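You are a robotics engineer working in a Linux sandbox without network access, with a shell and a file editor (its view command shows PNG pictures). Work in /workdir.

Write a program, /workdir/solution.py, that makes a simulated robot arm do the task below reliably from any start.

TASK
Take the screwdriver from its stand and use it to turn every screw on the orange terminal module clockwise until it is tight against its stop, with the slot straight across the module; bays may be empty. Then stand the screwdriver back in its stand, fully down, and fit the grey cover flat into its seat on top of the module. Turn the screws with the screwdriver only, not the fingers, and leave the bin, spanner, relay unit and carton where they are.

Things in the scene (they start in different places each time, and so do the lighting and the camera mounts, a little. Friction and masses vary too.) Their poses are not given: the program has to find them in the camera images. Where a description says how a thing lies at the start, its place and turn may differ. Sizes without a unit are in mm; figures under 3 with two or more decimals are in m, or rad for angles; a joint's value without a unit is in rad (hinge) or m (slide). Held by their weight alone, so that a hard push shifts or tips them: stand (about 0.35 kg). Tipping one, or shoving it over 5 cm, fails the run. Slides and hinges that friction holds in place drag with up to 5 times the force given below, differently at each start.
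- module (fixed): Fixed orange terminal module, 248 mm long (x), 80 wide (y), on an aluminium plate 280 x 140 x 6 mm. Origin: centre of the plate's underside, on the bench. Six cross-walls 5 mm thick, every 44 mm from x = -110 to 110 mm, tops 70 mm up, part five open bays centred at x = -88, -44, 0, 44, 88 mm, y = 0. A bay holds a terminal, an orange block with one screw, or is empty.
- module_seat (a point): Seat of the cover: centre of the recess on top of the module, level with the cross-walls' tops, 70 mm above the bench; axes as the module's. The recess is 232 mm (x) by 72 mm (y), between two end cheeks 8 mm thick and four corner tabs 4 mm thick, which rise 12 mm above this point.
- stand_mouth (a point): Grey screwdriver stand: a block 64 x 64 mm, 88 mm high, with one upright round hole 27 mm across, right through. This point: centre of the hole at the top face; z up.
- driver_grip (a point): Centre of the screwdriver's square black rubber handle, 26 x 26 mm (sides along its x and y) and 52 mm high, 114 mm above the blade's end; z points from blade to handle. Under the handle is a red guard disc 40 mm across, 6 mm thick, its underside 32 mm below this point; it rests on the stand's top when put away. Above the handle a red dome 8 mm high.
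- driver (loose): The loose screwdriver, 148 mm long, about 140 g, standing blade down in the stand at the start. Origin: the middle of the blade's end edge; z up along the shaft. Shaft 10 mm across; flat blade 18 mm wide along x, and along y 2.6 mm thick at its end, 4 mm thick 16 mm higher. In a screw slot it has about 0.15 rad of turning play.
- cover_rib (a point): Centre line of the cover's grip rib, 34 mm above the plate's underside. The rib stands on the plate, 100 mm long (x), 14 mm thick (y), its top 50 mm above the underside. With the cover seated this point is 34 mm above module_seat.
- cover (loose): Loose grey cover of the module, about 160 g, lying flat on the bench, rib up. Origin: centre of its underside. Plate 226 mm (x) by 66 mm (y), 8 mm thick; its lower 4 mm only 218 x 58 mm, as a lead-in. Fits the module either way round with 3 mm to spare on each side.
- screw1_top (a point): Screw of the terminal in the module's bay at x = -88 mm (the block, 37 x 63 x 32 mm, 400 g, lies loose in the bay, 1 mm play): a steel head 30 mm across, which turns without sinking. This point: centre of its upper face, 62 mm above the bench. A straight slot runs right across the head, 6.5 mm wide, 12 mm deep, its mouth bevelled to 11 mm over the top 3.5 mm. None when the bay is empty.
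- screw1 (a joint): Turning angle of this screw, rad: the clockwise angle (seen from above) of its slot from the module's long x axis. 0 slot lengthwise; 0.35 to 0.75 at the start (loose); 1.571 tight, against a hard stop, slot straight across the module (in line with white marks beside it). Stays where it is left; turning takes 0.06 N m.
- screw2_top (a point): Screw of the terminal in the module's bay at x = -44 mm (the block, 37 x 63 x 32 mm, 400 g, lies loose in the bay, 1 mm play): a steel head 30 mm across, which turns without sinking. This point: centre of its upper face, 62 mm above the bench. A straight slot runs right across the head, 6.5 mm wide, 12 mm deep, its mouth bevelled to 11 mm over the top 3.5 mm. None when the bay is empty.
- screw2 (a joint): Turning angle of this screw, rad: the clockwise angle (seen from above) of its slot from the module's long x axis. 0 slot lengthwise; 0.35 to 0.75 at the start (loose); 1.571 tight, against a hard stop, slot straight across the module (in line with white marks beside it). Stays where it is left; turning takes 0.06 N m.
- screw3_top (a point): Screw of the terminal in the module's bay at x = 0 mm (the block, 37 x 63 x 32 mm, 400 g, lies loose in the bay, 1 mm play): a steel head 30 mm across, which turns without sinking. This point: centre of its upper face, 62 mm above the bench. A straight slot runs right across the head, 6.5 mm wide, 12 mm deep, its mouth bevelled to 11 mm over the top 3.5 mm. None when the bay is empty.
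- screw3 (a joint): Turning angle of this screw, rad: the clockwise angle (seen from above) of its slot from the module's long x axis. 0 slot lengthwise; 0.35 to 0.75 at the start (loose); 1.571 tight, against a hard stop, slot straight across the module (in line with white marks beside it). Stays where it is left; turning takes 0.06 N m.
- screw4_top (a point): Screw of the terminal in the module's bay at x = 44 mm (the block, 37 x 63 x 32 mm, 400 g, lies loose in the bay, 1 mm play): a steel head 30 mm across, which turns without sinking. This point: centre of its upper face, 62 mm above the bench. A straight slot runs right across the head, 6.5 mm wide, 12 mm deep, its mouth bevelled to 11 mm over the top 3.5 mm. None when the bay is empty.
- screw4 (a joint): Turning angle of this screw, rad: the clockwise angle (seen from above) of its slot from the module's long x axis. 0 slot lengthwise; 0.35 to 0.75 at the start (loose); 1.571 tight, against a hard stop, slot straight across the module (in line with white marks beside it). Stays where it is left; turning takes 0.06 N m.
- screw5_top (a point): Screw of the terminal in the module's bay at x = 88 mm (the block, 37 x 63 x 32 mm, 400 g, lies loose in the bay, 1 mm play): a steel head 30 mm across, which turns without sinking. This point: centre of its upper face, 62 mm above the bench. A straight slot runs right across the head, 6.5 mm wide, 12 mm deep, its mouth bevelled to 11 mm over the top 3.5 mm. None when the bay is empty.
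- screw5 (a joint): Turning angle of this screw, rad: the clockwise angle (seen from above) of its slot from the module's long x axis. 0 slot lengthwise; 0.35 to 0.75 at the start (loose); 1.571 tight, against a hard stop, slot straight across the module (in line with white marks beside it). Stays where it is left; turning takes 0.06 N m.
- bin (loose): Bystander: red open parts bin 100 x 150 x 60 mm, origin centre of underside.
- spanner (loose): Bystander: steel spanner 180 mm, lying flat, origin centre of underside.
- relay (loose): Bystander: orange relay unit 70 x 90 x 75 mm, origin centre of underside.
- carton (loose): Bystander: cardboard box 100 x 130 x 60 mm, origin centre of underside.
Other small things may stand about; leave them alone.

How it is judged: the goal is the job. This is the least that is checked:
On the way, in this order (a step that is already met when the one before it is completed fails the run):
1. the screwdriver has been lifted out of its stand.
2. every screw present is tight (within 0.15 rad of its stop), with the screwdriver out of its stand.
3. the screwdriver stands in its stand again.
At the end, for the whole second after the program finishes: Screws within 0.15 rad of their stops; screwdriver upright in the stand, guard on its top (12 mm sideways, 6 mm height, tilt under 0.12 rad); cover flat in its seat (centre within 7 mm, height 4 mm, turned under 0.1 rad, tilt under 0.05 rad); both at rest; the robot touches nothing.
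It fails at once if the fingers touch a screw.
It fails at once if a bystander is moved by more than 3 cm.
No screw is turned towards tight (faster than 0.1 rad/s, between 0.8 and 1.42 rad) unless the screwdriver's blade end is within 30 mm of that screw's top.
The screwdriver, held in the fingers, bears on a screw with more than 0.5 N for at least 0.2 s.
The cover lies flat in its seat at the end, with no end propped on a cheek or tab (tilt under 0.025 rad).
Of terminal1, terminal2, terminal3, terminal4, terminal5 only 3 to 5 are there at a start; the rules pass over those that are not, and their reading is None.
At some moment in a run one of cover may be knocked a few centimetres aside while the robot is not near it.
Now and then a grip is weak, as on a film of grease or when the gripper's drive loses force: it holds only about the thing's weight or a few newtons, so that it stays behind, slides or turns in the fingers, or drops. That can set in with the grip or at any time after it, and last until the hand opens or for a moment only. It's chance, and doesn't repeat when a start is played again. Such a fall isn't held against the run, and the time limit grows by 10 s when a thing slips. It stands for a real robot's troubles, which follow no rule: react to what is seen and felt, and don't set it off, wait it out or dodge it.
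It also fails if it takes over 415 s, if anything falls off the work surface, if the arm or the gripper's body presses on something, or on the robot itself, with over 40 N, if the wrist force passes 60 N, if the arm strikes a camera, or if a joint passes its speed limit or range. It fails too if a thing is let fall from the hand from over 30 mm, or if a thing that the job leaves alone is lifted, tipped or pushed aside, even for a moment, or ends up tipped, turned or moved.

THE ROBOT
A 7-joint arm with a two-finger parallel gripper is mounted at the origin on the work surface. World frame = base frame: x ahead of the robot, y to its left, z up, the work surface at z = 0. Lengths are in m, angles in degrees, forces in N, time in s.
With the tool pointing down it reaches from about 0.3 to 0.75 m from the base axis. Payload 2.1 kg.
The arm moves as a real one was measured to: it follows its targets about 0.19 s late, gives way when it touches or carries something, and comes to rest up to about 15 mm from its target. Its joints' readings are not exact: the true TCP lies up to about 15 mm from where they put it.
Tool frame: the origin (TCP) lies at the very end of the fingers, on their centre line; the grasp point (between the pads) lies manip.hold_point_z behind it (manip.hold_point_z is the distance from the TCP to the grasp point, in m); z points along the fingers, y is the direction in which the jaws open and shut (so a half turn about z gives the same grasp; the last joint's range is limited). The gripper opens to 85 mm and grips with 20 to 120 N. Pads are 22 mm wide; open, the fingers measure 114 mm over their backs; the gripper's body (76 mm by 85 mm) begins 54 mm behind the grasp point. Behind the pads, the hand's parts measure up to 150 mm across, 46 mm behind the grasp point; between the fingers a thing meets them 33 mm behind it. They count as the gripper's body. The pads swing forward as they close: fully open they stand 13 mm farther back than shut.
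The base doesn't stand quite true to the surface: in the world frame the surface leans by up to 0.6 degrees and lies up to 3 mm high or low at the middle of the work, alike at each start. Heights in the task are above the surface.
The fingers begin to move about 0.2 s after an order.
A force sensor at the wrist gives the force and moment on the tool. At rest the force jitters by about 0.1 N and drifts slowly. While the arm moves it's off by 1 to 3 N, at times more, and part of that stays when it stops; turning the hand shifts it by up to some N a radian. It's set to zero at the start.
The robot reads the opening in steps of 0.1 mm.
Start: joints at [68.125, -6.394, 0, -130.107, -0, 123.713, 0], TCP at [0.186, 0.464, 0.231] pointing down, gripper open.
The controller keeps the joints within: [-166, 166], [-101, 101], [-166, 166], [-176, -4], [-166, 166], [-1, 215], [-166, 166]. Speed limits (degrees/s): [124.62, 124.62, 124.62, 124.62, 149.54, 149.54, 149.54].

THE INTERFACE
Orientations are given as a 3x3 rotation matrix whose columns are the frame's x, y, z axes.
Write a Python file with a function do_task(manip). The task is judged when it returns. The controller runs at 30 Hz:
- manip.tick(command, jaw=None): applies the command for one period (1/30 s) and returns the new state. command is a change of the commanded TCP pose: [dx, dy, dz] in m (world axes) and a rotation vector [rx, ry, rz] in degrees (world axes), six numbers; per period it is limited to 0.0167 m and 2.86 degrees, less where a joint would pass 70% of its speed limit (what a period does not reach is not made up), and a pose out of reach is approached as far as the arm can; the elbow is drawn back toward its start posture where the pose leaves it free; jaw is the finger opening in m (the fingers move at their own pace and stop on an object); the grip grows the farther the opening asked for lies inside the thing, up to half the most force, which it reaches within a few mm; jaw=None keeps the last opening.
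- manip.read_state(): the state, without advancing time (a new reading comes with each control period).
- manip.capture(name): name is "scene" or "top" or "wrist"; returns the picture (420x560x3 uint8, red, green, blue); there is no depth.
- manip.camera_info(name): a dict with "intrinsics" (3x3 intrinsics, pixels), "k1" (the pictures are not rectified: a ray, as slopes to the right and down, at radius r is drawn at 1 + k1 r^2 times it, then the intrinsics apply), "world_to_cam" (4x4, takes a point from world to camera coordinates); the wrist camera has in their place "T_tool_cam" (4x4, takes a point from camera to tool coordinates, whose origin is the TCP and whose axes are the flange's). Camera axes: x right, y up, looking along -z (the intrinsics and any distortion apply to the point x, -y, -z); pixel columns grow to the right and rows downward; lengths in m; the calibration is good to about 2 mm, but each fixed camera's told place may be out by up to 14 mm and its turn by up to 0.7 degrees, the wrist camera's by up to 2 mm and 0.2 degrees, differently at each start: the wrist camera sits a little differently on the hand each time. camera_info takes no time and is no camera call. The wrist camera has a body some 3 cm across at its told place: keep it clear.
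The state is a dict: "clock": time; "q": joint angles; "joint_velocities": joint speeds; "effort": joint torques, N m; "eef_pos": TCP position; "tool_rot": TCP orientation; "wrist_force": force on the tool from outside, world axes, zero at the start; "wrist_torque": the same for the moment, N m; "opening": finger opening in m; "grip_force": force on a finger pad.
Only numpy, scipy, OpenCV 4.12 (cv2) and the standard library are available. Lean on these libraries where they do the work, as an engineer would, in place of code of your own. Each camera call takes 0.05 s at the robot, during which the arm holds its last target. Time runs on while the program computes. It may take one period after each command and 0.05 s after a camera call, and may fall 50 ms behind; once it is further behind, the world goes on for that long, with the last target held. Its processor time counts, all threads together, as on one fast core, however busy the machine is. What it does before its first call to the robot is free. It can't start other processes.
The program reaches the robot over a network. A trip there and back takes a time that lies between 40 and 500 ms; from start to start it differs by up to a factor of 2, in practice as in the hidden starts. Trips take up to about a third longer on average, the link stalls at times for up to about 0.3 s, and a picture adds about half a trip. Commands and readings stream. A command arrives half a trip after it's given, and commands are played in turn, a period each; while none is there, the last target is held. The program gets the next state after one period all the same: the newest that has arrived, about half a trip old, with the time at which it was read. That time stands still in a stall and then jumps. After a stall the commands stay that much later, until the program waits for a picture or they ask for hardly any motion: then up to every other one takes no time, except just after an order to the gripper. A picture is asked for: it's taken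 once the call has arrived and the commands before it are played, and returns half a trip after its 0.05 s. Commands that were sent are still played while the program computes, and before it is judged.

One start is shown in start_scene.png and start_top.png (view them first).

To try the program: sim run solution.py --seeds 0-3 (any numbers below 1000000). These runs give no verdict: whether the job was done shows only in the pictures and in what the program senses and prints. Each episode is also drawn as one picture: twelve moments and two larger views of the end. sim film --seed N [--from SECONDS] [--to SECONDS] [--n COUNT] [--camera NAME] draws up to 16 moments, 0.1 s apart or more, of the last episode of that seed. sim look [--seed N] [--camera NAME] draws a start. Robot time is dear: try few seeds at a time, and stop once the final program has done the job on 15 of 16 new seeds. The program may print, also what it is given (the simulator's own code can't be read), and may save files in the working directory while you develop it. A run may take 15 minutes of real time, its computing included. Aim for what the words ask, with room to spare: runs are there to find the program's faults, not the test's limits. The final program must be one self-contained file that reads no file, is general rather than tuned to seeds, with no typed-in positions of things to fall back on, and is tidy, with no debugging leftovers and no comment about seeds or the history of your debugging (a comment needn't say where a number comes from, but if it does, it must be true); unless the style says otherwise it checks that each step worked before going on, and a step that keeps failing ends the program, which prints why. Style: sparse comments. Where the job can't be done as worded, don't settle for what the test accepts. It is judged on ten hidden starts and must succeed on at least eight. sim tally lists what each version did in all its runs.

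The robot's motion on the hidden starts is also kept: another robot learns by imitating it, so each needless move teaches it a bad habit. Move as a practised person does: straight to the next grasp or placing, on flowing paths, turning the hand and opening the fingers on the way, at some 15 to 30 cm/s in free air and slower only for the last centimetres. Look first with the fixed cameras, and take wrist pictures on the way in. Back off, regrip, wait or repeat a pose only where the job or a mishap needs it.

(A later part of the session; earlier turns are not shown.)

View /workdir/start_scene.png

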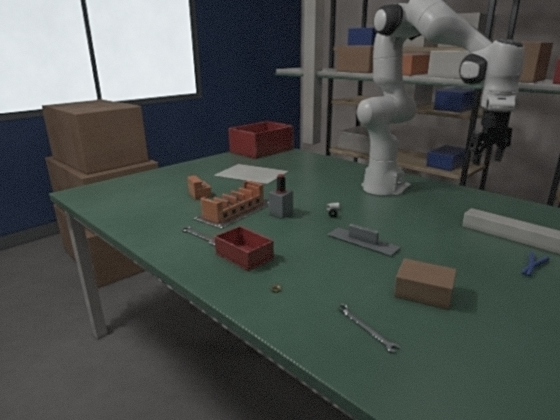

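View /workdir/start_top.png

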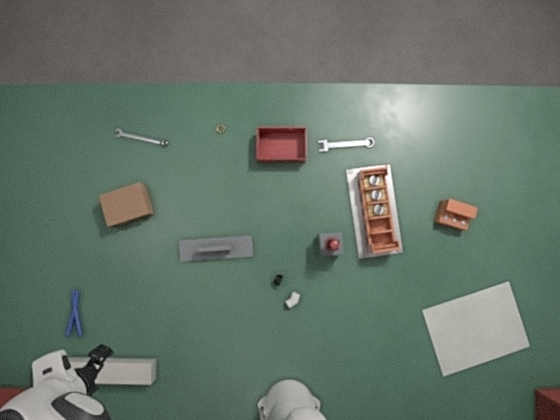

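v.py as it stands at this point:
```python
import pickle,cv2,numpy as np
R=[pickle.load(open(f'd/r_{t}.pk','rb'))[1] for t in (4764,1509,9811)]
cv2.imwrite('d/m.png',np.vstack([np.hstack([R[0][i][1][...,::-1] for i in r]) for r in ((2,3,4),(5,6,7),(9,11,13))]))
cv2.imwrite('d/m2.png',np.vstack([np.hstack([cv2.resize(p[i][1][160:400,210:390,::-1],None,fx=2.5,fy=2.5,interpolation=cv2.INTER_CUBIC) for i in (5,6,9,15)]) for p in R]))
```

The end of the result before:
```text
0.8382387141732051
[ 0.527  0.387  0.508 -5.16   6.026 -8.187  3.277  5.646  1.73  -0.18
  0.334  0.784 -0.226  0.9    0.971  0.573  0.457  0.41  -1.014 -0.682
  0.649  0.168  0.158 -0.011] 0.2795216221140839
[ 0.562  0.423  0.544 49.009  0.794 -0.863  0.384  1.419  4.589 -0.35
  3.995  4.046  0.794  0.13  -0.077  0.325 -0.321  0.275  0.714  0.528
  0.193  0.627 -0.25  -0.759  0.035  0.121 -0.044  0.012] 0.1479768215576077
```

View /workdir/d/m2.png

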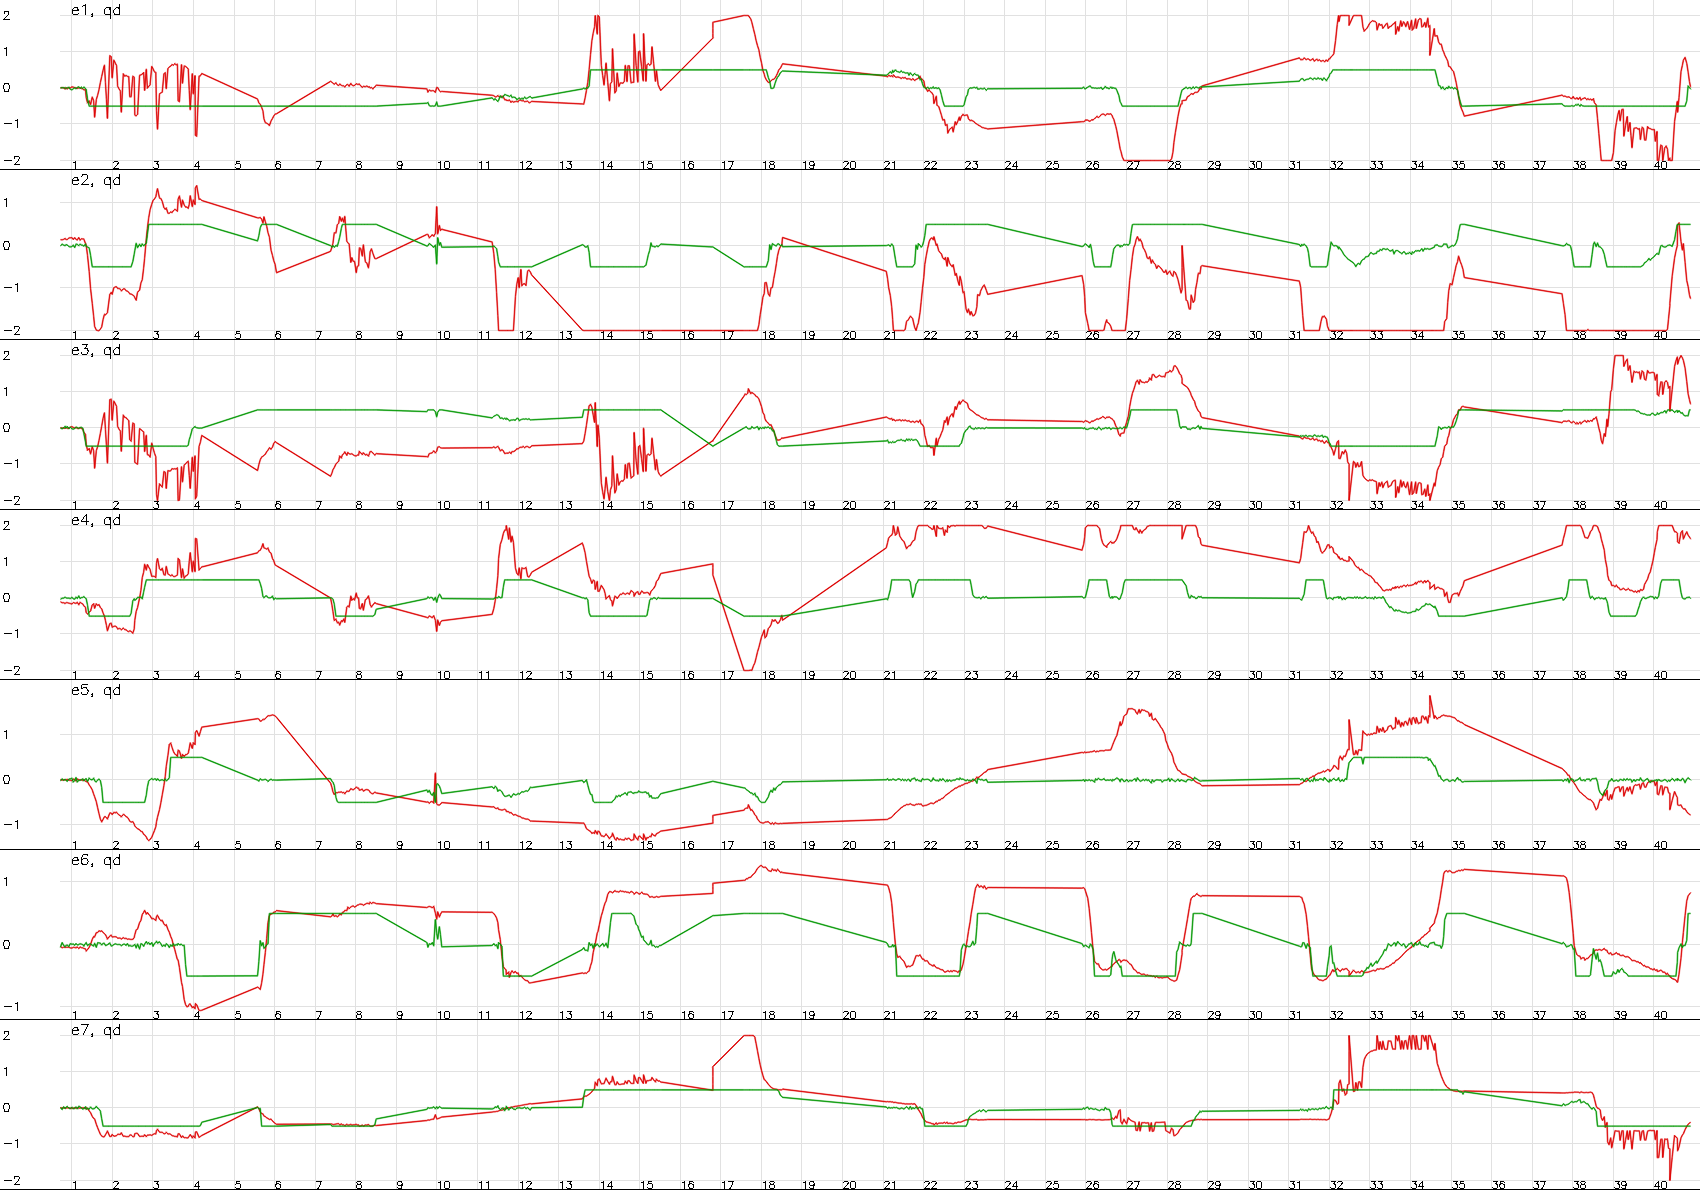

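```bash
cd /workdir; cat > vis.py <<'E'
from itertools import product

import cv2
import numpy as np
from scipy.ndimage import uniform_filter1d
from scipy.optimize import least_squares
from scipy.spatial.transform import Rotation

cv2.setNumThreads(1)


# ---------------------------------------------------------------- geometry

def turn(v):
    return Rotation.from_rotvec(v).as_matrix()


def rotvec(R):
    return Rotation.from_matrix(R).as_rotvec()


def pose(R, p):
    T = np.eye(4)
    T[:3, :3], T[:3, 3] = R, p
    return T


def shift(x=0.0, y=0.0, z=0.0, yaw=0.0):
    return pose(turn([0, 0, yaw]), [x, y, z])


def apply(T, P):
    return np.asarray(P) @ T[:3, :3].T + T[:3, 3]


def wrap(a, period=2 * np.pi):
    return (a + period / 2) % period - period / 2


def yaw_of(T):
    return np.arctan2(T[1, 0], T[0, 0])


def lean(T):
    return np.arccos(min(abs(T[2, 2]), 1))


inv, norm = np.linalg.inv, np.linalg.norm
FLIP = pose(np.diag([1.0, -1, -1]), [0, 0, 0])


# ---------------------------------------------------------------- models (mm)

def box(x, y, z0, z1, cx=0):
    return np.array(list(product((cx - x / 2, cx + x / 2), (-y / 2, y / 2), (z0, z1)))) / 1000


def disc(d, *zs, cx=0):
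    a = np.linspace(0, 2 * np.pi, 24, endpoint=False)
    return np.vstack([np.c_[cx + d / 2 * np.cos(a), d / 2 * np.sin(a), z + 0 * a] for z in zs]) / 1000


BAYS = np.array([-0.088, -0.044, 0, 0.044, 0.088])
SCREW_TOP, SLOT_DEPTH, SEAT, STAND_TOP, GUARD_UNDER = 0.062, 0.012, 0.070, 0.088, 0.082
GUARD, BLADE = disc(40, 82, 88), np.vstack([box(18, 4, 0, 16), disc(10, 16, 82)])
HANDLE = np.vstack([box(26, 22, 88, 140), box(22, 26, 88, 140)])
DOME = np.vstack([disc(24.6, 140), disc(22, 143.5), disc(15, 146.5)])

# A model is a list of (colour, least contrast, convex solids, solids that hide their outline).
MODULE = [("orange", 20, [box(248, 80, 6, 48), box(26, 80, 6, 82, 111), box(26, 80, 6, 82, -111)],
           [box(225, 76, 6, 70)]),
          ("grey", 5, [box(280, 140, 0, 6)], [box(248, 80, 6, 82)])]
COVER = [("grey", 5, [box(226, 66, 4, 8)], [box(100, 14, 8, 50)])]
STAND = [("grey", 4, [box(64, 64, 0, 0)], [])]
DRIVER = [("red", 18, [GUARD], [HANDLE, DOME]), ("red", 18, [DOME], []),
          ("not red", 18, [HANDLE], [DOME])]


# ---------------------------------------------------------------- vision

def sample(img, uv):
    return cv2.remap(img, uv.astype(np.float32), None, cv2.INTER_LINEAR, borderValue=(np.nan,) * 3)


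class View:
    def __init__(self, img, info, tool=None):
        self.img, self.tool = img.astype(np.float32), tool
        self.K, self.k1 = np.array(info["intrinsics"]), info["k1"]
        T = inv(info["world_to_cam"]) if tool is None else tool @ np.array(info["T_tool_cam"])
        self.R, self.eye = T[:3, :3] * [1, -1, -1], T[:3, 3]
        r, g, b = cv2.split(cv2.GaussianBlur(self.img, (0, 0), 0.8))
        self.colour = {"orange": r - g, "red": r + b - 2 * g, "not red": 2 * g - r - b,
                       "grey": -cv2.magnitude(r - g, g - b)}
        self.covered = np.zeros(img.shape[:2], np.uint8)

    def project(self, P):
        q = (np.asarray(P) - self.eye) @ self.R
        n = q[..., :2] / np.maximum(q[..., 2:], 1e-3)
        n = n * (1 + self.k1 * np.minimum((n * n).sum(-1, keepdims=True), 2))
        return n * self.K[[0, 1], [0, 1]] + self.K[:2, 2]

    def hull(self, T, solid):
        return cv2.convexHull(self.project(apply(T, solid)).astype(np.float32))[:, 0]

    def ignore(self, T, solids):
        """Leave out of later fits what these solids hide."""
        for solid in solids:
            poly = self.hull(T, solid).round().astype(np.int32)
            cv2.fillConvexPoly(self.covered, poly, 1)
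            cv2.polylines(self.covered, [poly], True, 1, 5)

    def read(self, img, uv):
        return np.where(sample(self.covered, uv) > 0, np.nan, sample(img, uv))

    def outline(self, T, solids, hiders):
        """Points of the solids on their visible outline, and its outward normals in the picture."""
        polys = [self.hull(T, s) for s in solids + hiders]
        points, normals = [], []
        for i, solid in enumerate(solids):
            uv = self.project(apply(T, solid)).astype(np.float32)
            ring = cv2.convexHull(uv, returnPoints=False)[:, 0]
            ring = np.r_[ring, ring[0]]
            d = np.diff(uv[ring], axis=0)
            along = np.r_[0, np.cumsum(norm(d, axis=1))]
            t = (np.arange(n := int(np.clip(along[-1] / 4, 16, 200))) + 0.5) * along[-1] / n
            P = np.c_[tuple(np.interp(t, along, c) for c in solid[ring].T)]
            N = d[np.searchsorted(along, t) - 1, ::-1] * [1, -1]
            N = N / norm(N, axis=1, keepdims=True)
            free = [all(cv2.pointPolygonTest(p, tuple(w), True) < -1.5 for j, p in enumerate(polys) if j != i)
                    for w in self.project(apply(T, P)) + 2 * N]
            points.append(P[free])
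            normals.append(N[free])
        return np.vstack(points), np.vstack(normals)

    def search(self, guesses, model, span, step=0.002):
        """The guess and level shift that lay the model's outline best on colour edges."""
        slopes = []
        for colour, least, _, _ in model:
            c = cv2.GaussianBlur(self.colour[colour], (0, 0), 1.3)
            g = np.dstack([cv2.Sobel(c, -1, 1, 0), cv2.Sobel(c, -1, 0, 1)]) / (-2 * least)
            g[self.covered > 0] = 0
            slopes.append(g / np.maximum(cv2.magnitude(g[..., 0], g[..., 1]) / 2, 1)[..., None])
        grid = np.arange(-span, span + 1e-6, step)
        moves = np.array(list(product(grid, grid, [0])))
        best, found = -np.inf, None
        for T in guesses:
            votes = [np.zeros((len(moves), 1))]
            for slope, (_, _, solids, hiders) in zip(slopes, model):
                P, N = self.outline(T, solids, hiders)
                if len(P):
                    k = len(P) // 70 + 1
                    uv = self.project(apply(T, P[::k]) + moves[:, None])
                    votes.append(np.nan_to_num((sample(slope, uv) * N[::k]).sum(-1)))
            score = np.hstack(votes).mean(1)
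            if score.max() > best:
                best, found = score.max(), shift(*moves[score.argmax()]) @ T
        return found

    def fit(self, T0, model, sigma, reaches=(8, 5, 3)):
        """Pose that puts the outline on the edges, and the share of the outline found there.
        sigma: how far T0 may be off along and about its own axes."""
        def place(x):
            return T0 @ pose(turn(x[3:] * sigma[3:]), x[:3] * sigma[:3])

        x = np.zeros(6)
        for reach in reaches:
            T, edges, total = place(x), [(np.zeros((0, 3)), np.zeros((0, 2)), np.zeros((0, 2)))], 0
            s = np.arange(-reach - 2, reach + 2.1, 0.5)
            for colour, least, solids, hiders in model:
                P, N = self.outline(T, solids, hiders)
                if not len(P):
                    continue
                uv = self.project(apply(T, P))
                profile = self.read(self.colour[colour], uv[:, None] + N[:, None] * s[:, None])
                seen = np.isfinite(profile).all(1)
                drop = np.nan_to_num(profile[:, :-6] - profile[:, 6:])
                peak = drop.argmax(1)
                k = np.clip(peak, 1, drop.shape[1] - 2)
                a, b, c = (drop[np.arange(len(k)), k + j] for j in (-1, 0, 1))
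                off = s[k + 3] + 0.25 * (a - c) / np.minimum(a - 2 * b + c, -1e-6)
                ok = seen & (peak == k) & (b > least)
                total += seen.sum()
                edges.append((P[ok], N[ok], (uv + N * off[:, None])[ok]))
            P, N, hit = map(np.vstack, zip(*edges))
            width = max(0.6, reach / 5)

            def miss(x):
                return ((self.project(apply(place(x), P)) - hit) * N).sum(1)

            def cost(x):
                r = miss(x) / width
                return np.r_[width * np.sign(r) * np.sqrt(np.log1p(r * r)), x]

            x = least_squares(cost, x, max_nfev=8, ftol=1e-3).x
        return place(x), (abs(miss(x)) < 1.2).sum() / max(total, 30)

    def slot_angle(self, screw):
        """Clockwise angle of the slot from the x axis of this frame on the screw's top."""
        angles = np.arange(0, np.pi, 0.02)
        u, v = np.meshgrid(np.arange(-0.010, 0.0101, 0.001), np.arange(-0.0075, 0.0076, 0.0005))
        c, s = np.cos(angles)[:, None], -np.sin(angles)[:, None]
        x, y = c * u.ravel() - s * v.ravel(), s * u.ravel() + c * v.ravel()
        grey = self.read(self.img[..., 1], self.project(apply(screw, np.dstack([x, y, 0 * x]))))
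        steps = np.diff(grey.reshape(-1, *u.shape), axis=1)
        if np.isfinite(steps).mean() < 0.4:
            return None
        score = (np.nansum(steps, 2) ** 2 / (np.isfinite(steps).sum(2) + 3)).sum(1)
        return angles[uniform_filter1d(score, 3, mode="wrap").argmax()]
E
cat > v.py <<'E'
import pickle,time
from vis import *
import vis,base
np.set_printoptions(precision=1,suppress=True)
def V(p): return View(p[1],p[2],pose(p[3]['tool_rot'],p[3]['eef_pos']) if p[0]=='wrist' else None)
def show(r): return f"{r[0][:3,3]*1000} {np.degrees(rotvec(r[0][:3,:3]))} {r[1]:.2f}"
rows=[]
for tag in (4764,1509,9811):
    pics=pickle.load(open(f'd/r_{tag}.pk','rb'))[1];row=[]
    M,C,S=base.survey(base.View(*pics[0][1:3]));top=V(pics[0])
    m=top.fit(shift(*M[1][:2],0,M[2]),MODULE,np.array([.02,.02,.001,1e-4,1e-4,.1]),(4,3))[0]
    print('top',[top.slot_angle(m@shift(x,0,.062)).round(2).item() for x in BAYS])
    d=shift(*S[1][:2],.006)
    for i in (1,2,3):
        v=V(pics[i]);d=v.search([d],DRIVER[:2],.05);v.ignore(d,[GUARD,HANDLE,DOME])
        st=v.fit(v.search([d@shift(z=.082,yaw=a) for a in np.arange(-.8,.8,.1)],STAND,.008),STAND,np.array([.02,.02,.01,1e-4,1e-4,.3]));v.covered[:]=0
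        r=v.fit(v.search([st[0]@shift(z=-.082,yaw=a) for a in np.arange(-.8,.8,.1)],DRIVER,.008),DRIVER,np.array([.005,.005,.01,1e-4,1e-4,.3]),(5,4,3));d=r[0]
        print('S',show(st),'D',show(r))
    H=FLIP@shift(z=-.1)
    for i in (4,5,6,7,9,11,13,15):
        v=V(pics[i]);t=time.time();r=v.fit(v.tool@H,DRIVER,np.array([.005,.002,.005,.005,.05,.01]),(14,8,4,3));t=time.time()-t
        o=show((FLIP@inv(v.tool)@r[0],r[1]))
        if 6<=i<15:
            v.ignore(r[0],[GUARD,HANDLE,DOME,BLADE]);mm=v.fit(v.search([m],MODULE,.05 if i==6 else .01),MODULE,np.array([.02,.02,.01,.01,.01,.1]));m=mm[0]
            o+=' M '+show(mm)+str([round(float(v.slot_angle(m@shift(x,0,.062)) or -1),2) for x in BAYS])
        print(i,o,round(t,2))
        if i in (5,6,13,15):
            im=cv2.resize(pics[i][1][170:370,230:370,::-1],None,fx=3,fy=3,interpolation=cv2.INTER_CUBIC)
            for s in (GUARD,DOME,box(18,3,0,16)):
                for p in v.hull(r[0],s): cv2.circle(im,(((p-[230,170]+.5)*3-.5)*16).astype(int),16,(0,255,255) if len(s)>8 else (255,0,0),-1,cv2.LINE_AA,4)
            row.append(im)
    rows.append(np.hstack(row))
cv2.imwrite('d/m.png',np.vstack(rows))
E
python3 v.py
```

View /workdir/d/m.png

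```text
top [0.44, 0.58, 0.7, 0.76, 0.5]
S [556.3  26.2  93.5] [-0.  -0.   8.2] 1.00 D [558.2  27.1   7.2] [-0.   0.  24.8] 0.58
S [555.6  24.1  93.3] [-0.  -0.   8.9] 1.00 D [556.8  25.8   7.8] [-0.  -0.  25.3] 0.52
S [551.8  26.7  92.5] [-0.  -0.   8.6] 0.88 D [553.   27.9  10.1] [-0.  -0.  25.6] 0.48
4 [ -0.5   1.5 -94.9] [-0.2 -2.9 -0.2] 0.42 0.05
5 [ -0.1   1.4 -94.8] [-0.2 -3.1 -0.2] 0.43 0.05
6 [  -4.5    0.9 -101.8] [-0.7  1.   0.3] 0.47 M [554.7 189.    7.4] [ -0.8  -0.7 -11.6] 0.87[0.48, 0.54, 0.7, -1.0, -1.0] 0.03
7 [ -0.1   0.9 -94.9] [-0.3 -3.1 -0. ] 0.47 M [553.3 194.4   9.3] [ -0.1  -1.4 -11.1] 0.60[0.48, -1.0, -1.0, 0.64, 0.04] 0.04
9 [ -0.    0.9 -94.9] [-0.3 -3.1 -0. ] 0.46 M [557.1 191.6   7. ] [ -0.2  -1.9 -11.1] 0.91[0.48, 0.54, 0.7, -1.0, -1.0] 0.04
11 [  0.1   1.2 -95.1] [-0.2 -3.1 -0.3] 0.43 M [546.8 192.7  36.9] [ -0.5  -2.5 -11.3] 0.82[-1.0, 1.58, 1.58, 1.56, -1.0] 0.04
13 [ -0.1   0.9 -94.5] [-0.3 -3.2 -0.3] 0.47 M [546.3 190.   47.3] [ -0.4  -1.5 -11.4] 0.81[1.58, 1.56, 1.58, 1.56, -1.0] 0.04
15 [ -0.3   1.6 -94.9] [-0.1 -3.  -0.2] 0.47 0.04
top [0.6, 0.7, 0.32, 0.58, 0.5]
S [615.  -51.2  94.9] [-0.  -0.  -3.8] 0.94 D [617.1 -51.    9.6] [ -0.   -0.  -16.7] 0.60
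S [615.4 -53.1  94.1] [-0.  -0.  -4.2] 0.93 D [617.2 -52.9   8.5] [ -0.   -0.  -20.3] 0.57
S [611.7 -52.8  92.9] [-0.  -0.  -3.8] 0.99 D [613.5 -52.7   9.3] [ -0.   -0.  -20.1] 0.48
4 [ -0.2  -0.6 -95.1] [-0.2 -3.7 -0.1] 0.51 0.04
5 [ -0.1  -0.3 -94.8] [-0.1 -3.8 -0.1] 0.49 0.04
6 [  -1.2    0.1 -104.4] [-0.1 -1.4  0.3] 0.53 M [ 448.5 -253.8    4.9] [-1.4 -0.2 10.2] 0.88[0.58, 0.72, 0.36, 0.56, 0.16] 0.04
7 [  -0.1   -0.2 -103. ] [-0.2 -2.3  0.2] 0.45 M [ 446.1 -252.7    3.2] [-1.4 -0.2 10.2] 0.57[-1.0, -1.0, -1.0, 0.32, 2.64] 0.04
9 [  -1.     0.  -104.1] [-0.  -1.6  0.3] 0.45 M [ 449.9 -254.     4.8] [-1.6 -0.9 10.2] 0.89[0.58, 0.72, -1.0, -1.0, -1.0] 0.04
11 [  2.7   0.3 -97.8] [ 0.1 -5.  -0.2] 0.42 M [ 440.6 -254.3   36.5] [-1.7 -0.9 10.3] 0.87[-1.0, 1.56, 1.58, 1.58, 1.66] 0.04
13 [  -0.1   -0.4 -102.5] [-0.2 -2.5  0. ] 0.49 M [ 442.1 -255.3   41.5] [-1.9 -0.9 10.1] 0.73[1.58, 1.56, 1.58, 1.56, -1.0] 0.03
15 [  -0.2   -0.  -102.3] [-0.1 -2.4  0.2] 0.49 0.04
top [0.58, 0.52, 0.54, 0.58, 0.7]
S [641.6 -98.4  95.6] [-0.  -0.  -1.5] 1.00 D [643.8 -98.    8.8] [-0.  -0.  20.5] 0.56
S [ 640.9 -100.9   94.4] [-0.  -0.  -1.5] 1.00 D [642.7 -99.8   8.2] [-0.  -0.  18.1] 0.50
S [637.5 -99.   92.4] [-0.  -0.  -1.2] 0.83 D [639.2 -98.1   9.7] [-0.  -0.  19.2] 0.44
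4 [  1.4   0.7 -94.6] [-0.3 -3.  -0. ] 0.50 0.03
5 [  1.8   0.9 -96.2] [-0.2 -2.9  0.2] 0.45 0.03
6 [  1.8   0.7 -94.5] [-0.2 -3.2  0.1] 0.44 M [539.2 238.7   5.1] [ -0.1  -0.2 -10.1] 0.83[0.6, 0.52, 0.56, -1.0, -1.0] 0.03
7 [  1.8   1.  -94.7] [-0.1 -3.1  0.1] 0.46 M [538.4 243.8   6.1] [ 0.3 -1.2 -9.4] 0.60[0.6, -1.0, 0.08, 2.22, 0.28] 0.04
9 [  1.7   0.9 -94.4] [-0.1 -3.1  0.1] 0.43 M [542.  242.    6.3] [ 0.1 -2.  -9.6] 0.91[0.62, 0.52, 0.56, -1.0, -1.0] 0.03
11 [  1.4   0.8 -94.5] [-0.2 -3.   0. ] 0.44 M [531.2 243.2  34.9] [ 0.2 -1.9 -9.8] 0.88[-1.0, 1.56, 1.58, 1.54, 1.82] 0.03
13 [  1.7   0.5 -94.4] [-0.3 -3.1 -0.1] 0.49 M [531.6 238.7  41.5] [ 0.  -1.3 -9.9] 0.79[1.58, 1.56, 1.58, 1.58, -1.0] 0.03
15 [  1.7   1.  -95.3] [-0.2 -3.   0.3] 0.50 0.03
```

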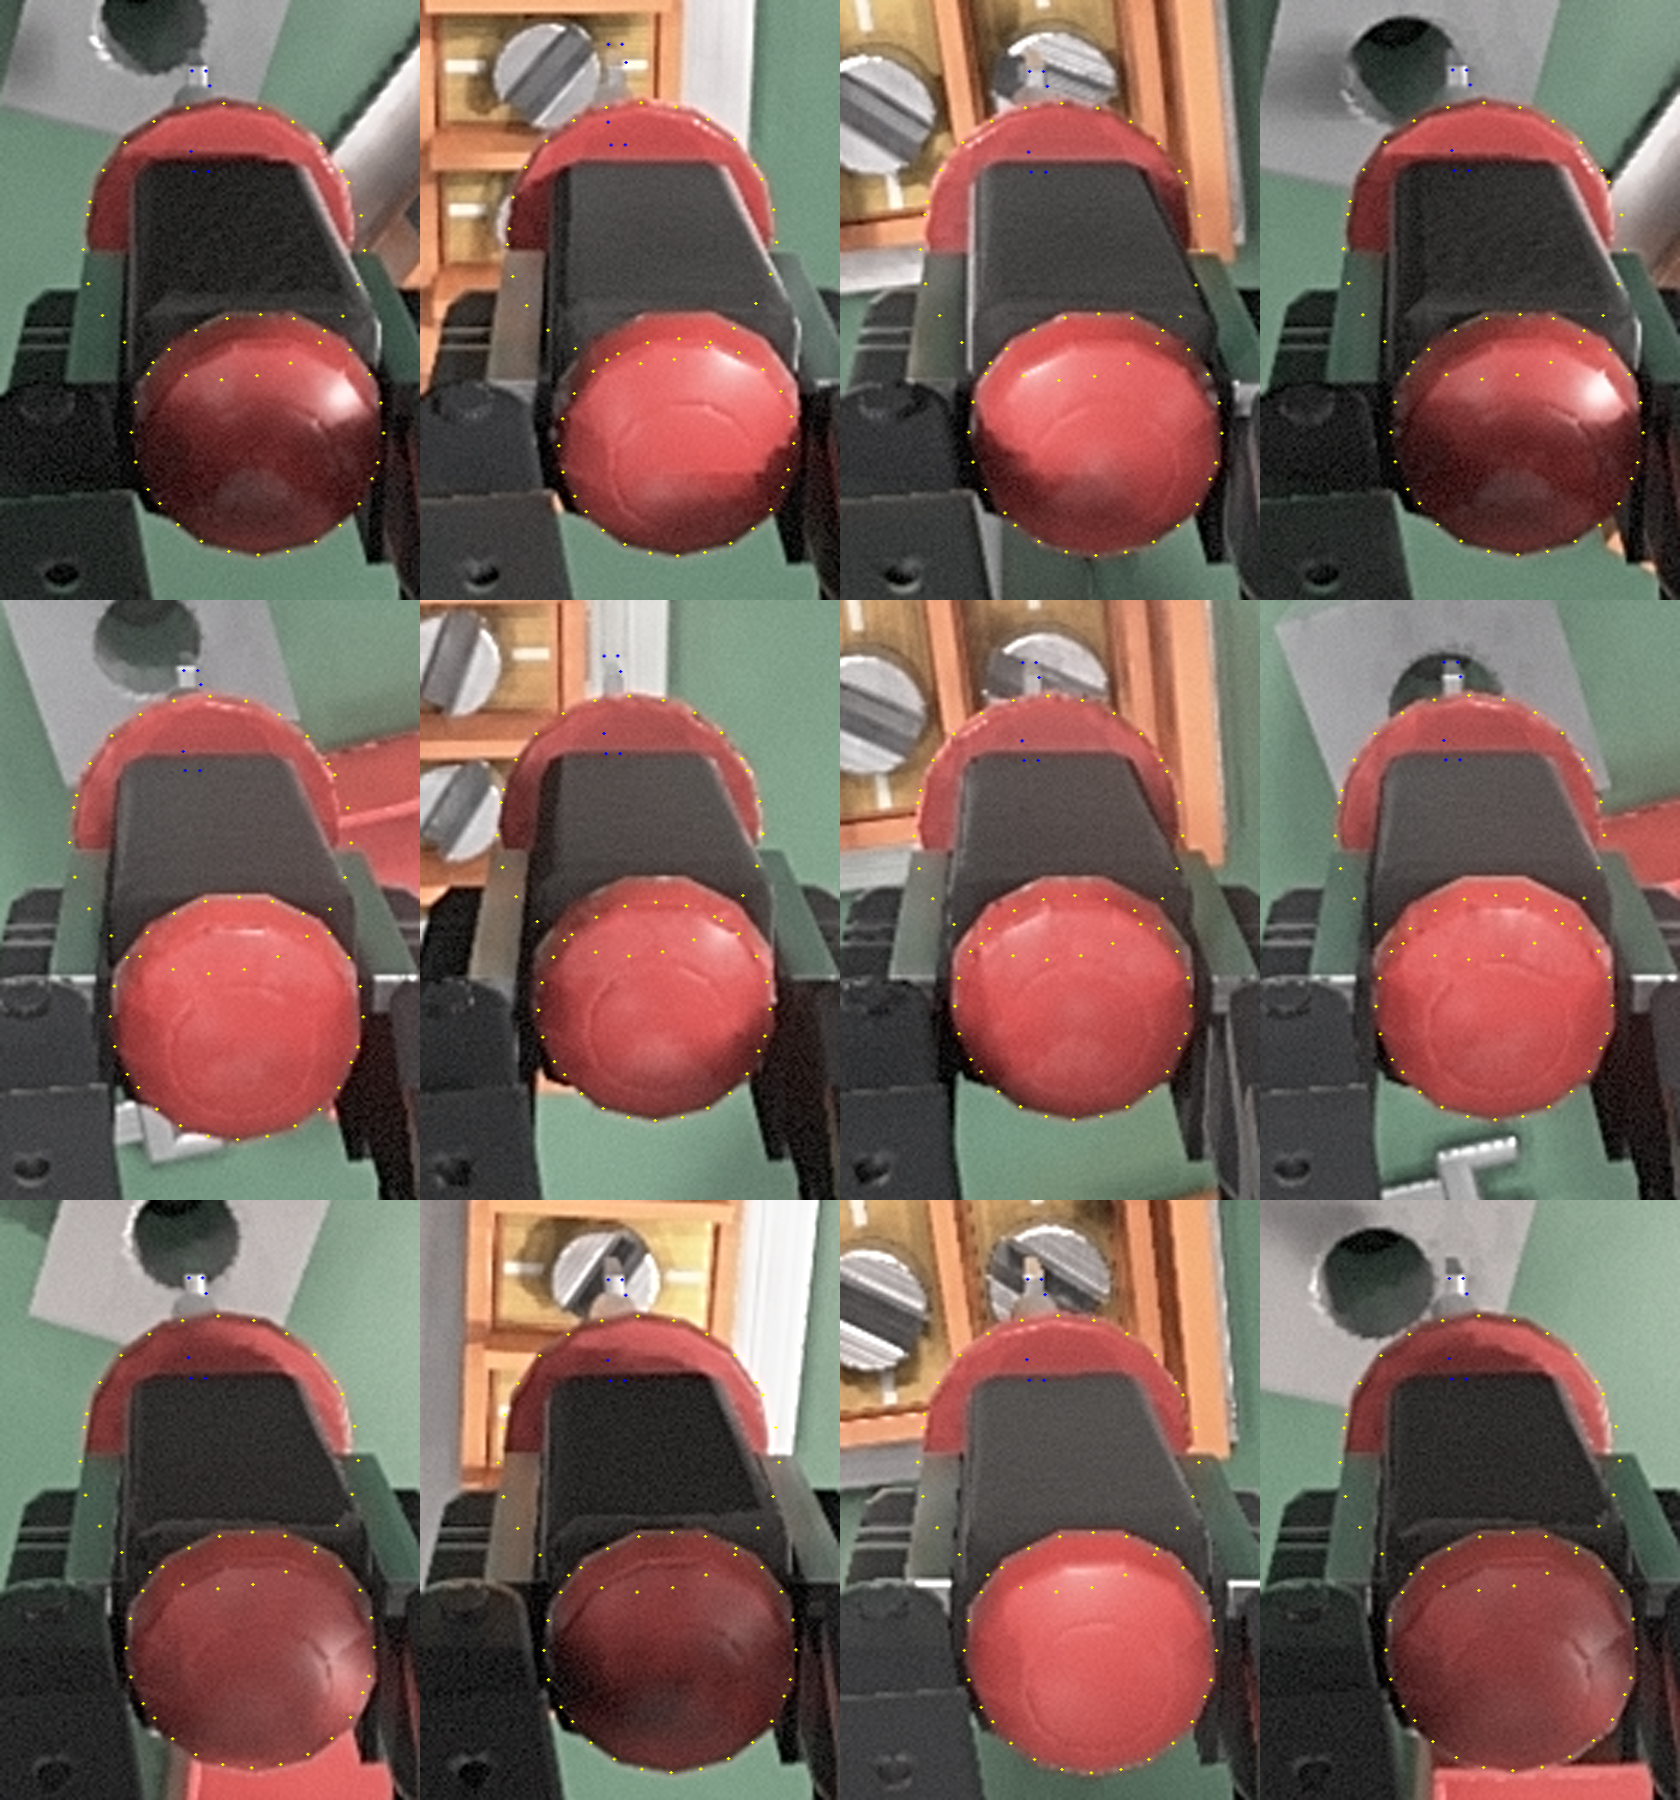

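```bash
cd /workdir; cat > dbg.py <<'E'
import pickle,time
from vis import *
np.set_printoptions(precision=1,suppress=True,linewidth=200)
def V(p): return View(p[1],p[2],pose(p[3]['tool_rot'],p[3]['eef_pos']) if p[0]=='wrist' else None)
def show(r): return f"{r[0][:3,3]*1000} {np.degrees(rotvec(r[0][:3,:3]))} {r[1]:.2f}"
def draw(v,items,s=2):
    im=cv2.resize(v.img[...,::-1].astype(np.uint8),None,fx=s,fy=s,interpolation=cv2.INTER_CUBIC)
    for T,model in items:
        for _,_,a,b in model:
            for p in v.project(apply(T,v.outline(T,a,b)[0])): cv2.circle(im,(((p+.5)*s-.5)*16).astype(int),14,(0,255,255),-1,cv2.LINE_AA,4)
    return im
E
cat > v.py <<'E'
from dbg import *
pics=pickle.load(open(f'd/r_4764.pk','rb'))[1]
m=shift(.5533,.191,.007,-.195);o=[]
for i in (7,11,13):
    v=V(pics[i]);print(v.tool[:3,3]*1000);g=v.search([m],MODULE,.01);r=v.fit(g,MODULE,np.array([.02,.02,.01,.01,.01,.1]));print(show((g,0)),show(r));o.append(np.hstack([draw(v,[(g,MODULE)],1.5),draw(v,[(r[0],MODULE)],1.5)]))
cv2.imwrite('d/m.png',np.vstack(o))
E
python3 v.py
```

View /workdir/d/m.png

```text
[464.1 207.  180.8]
[551.3 195.    7. ] [  0.    0.  -11.2] 0.00 [553.3 194.4   9.1] [ -0.   -1.2 -11.1] 0.56
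[638.6 175.9 184.4]
[555.3 191.    7. ] [  0.    0.  -11.2] 0.00 [544.7 193.1  38.1] [ -0.2  -0.5 -11.2] 0.66
[631.4 175.4 186. ]
[555.3 189.    7. ] [  0.    0.  -11.2] 0.00 [554.4 188.2   4.5] [ -0.1  -1.8 -11.5] 0.60
```

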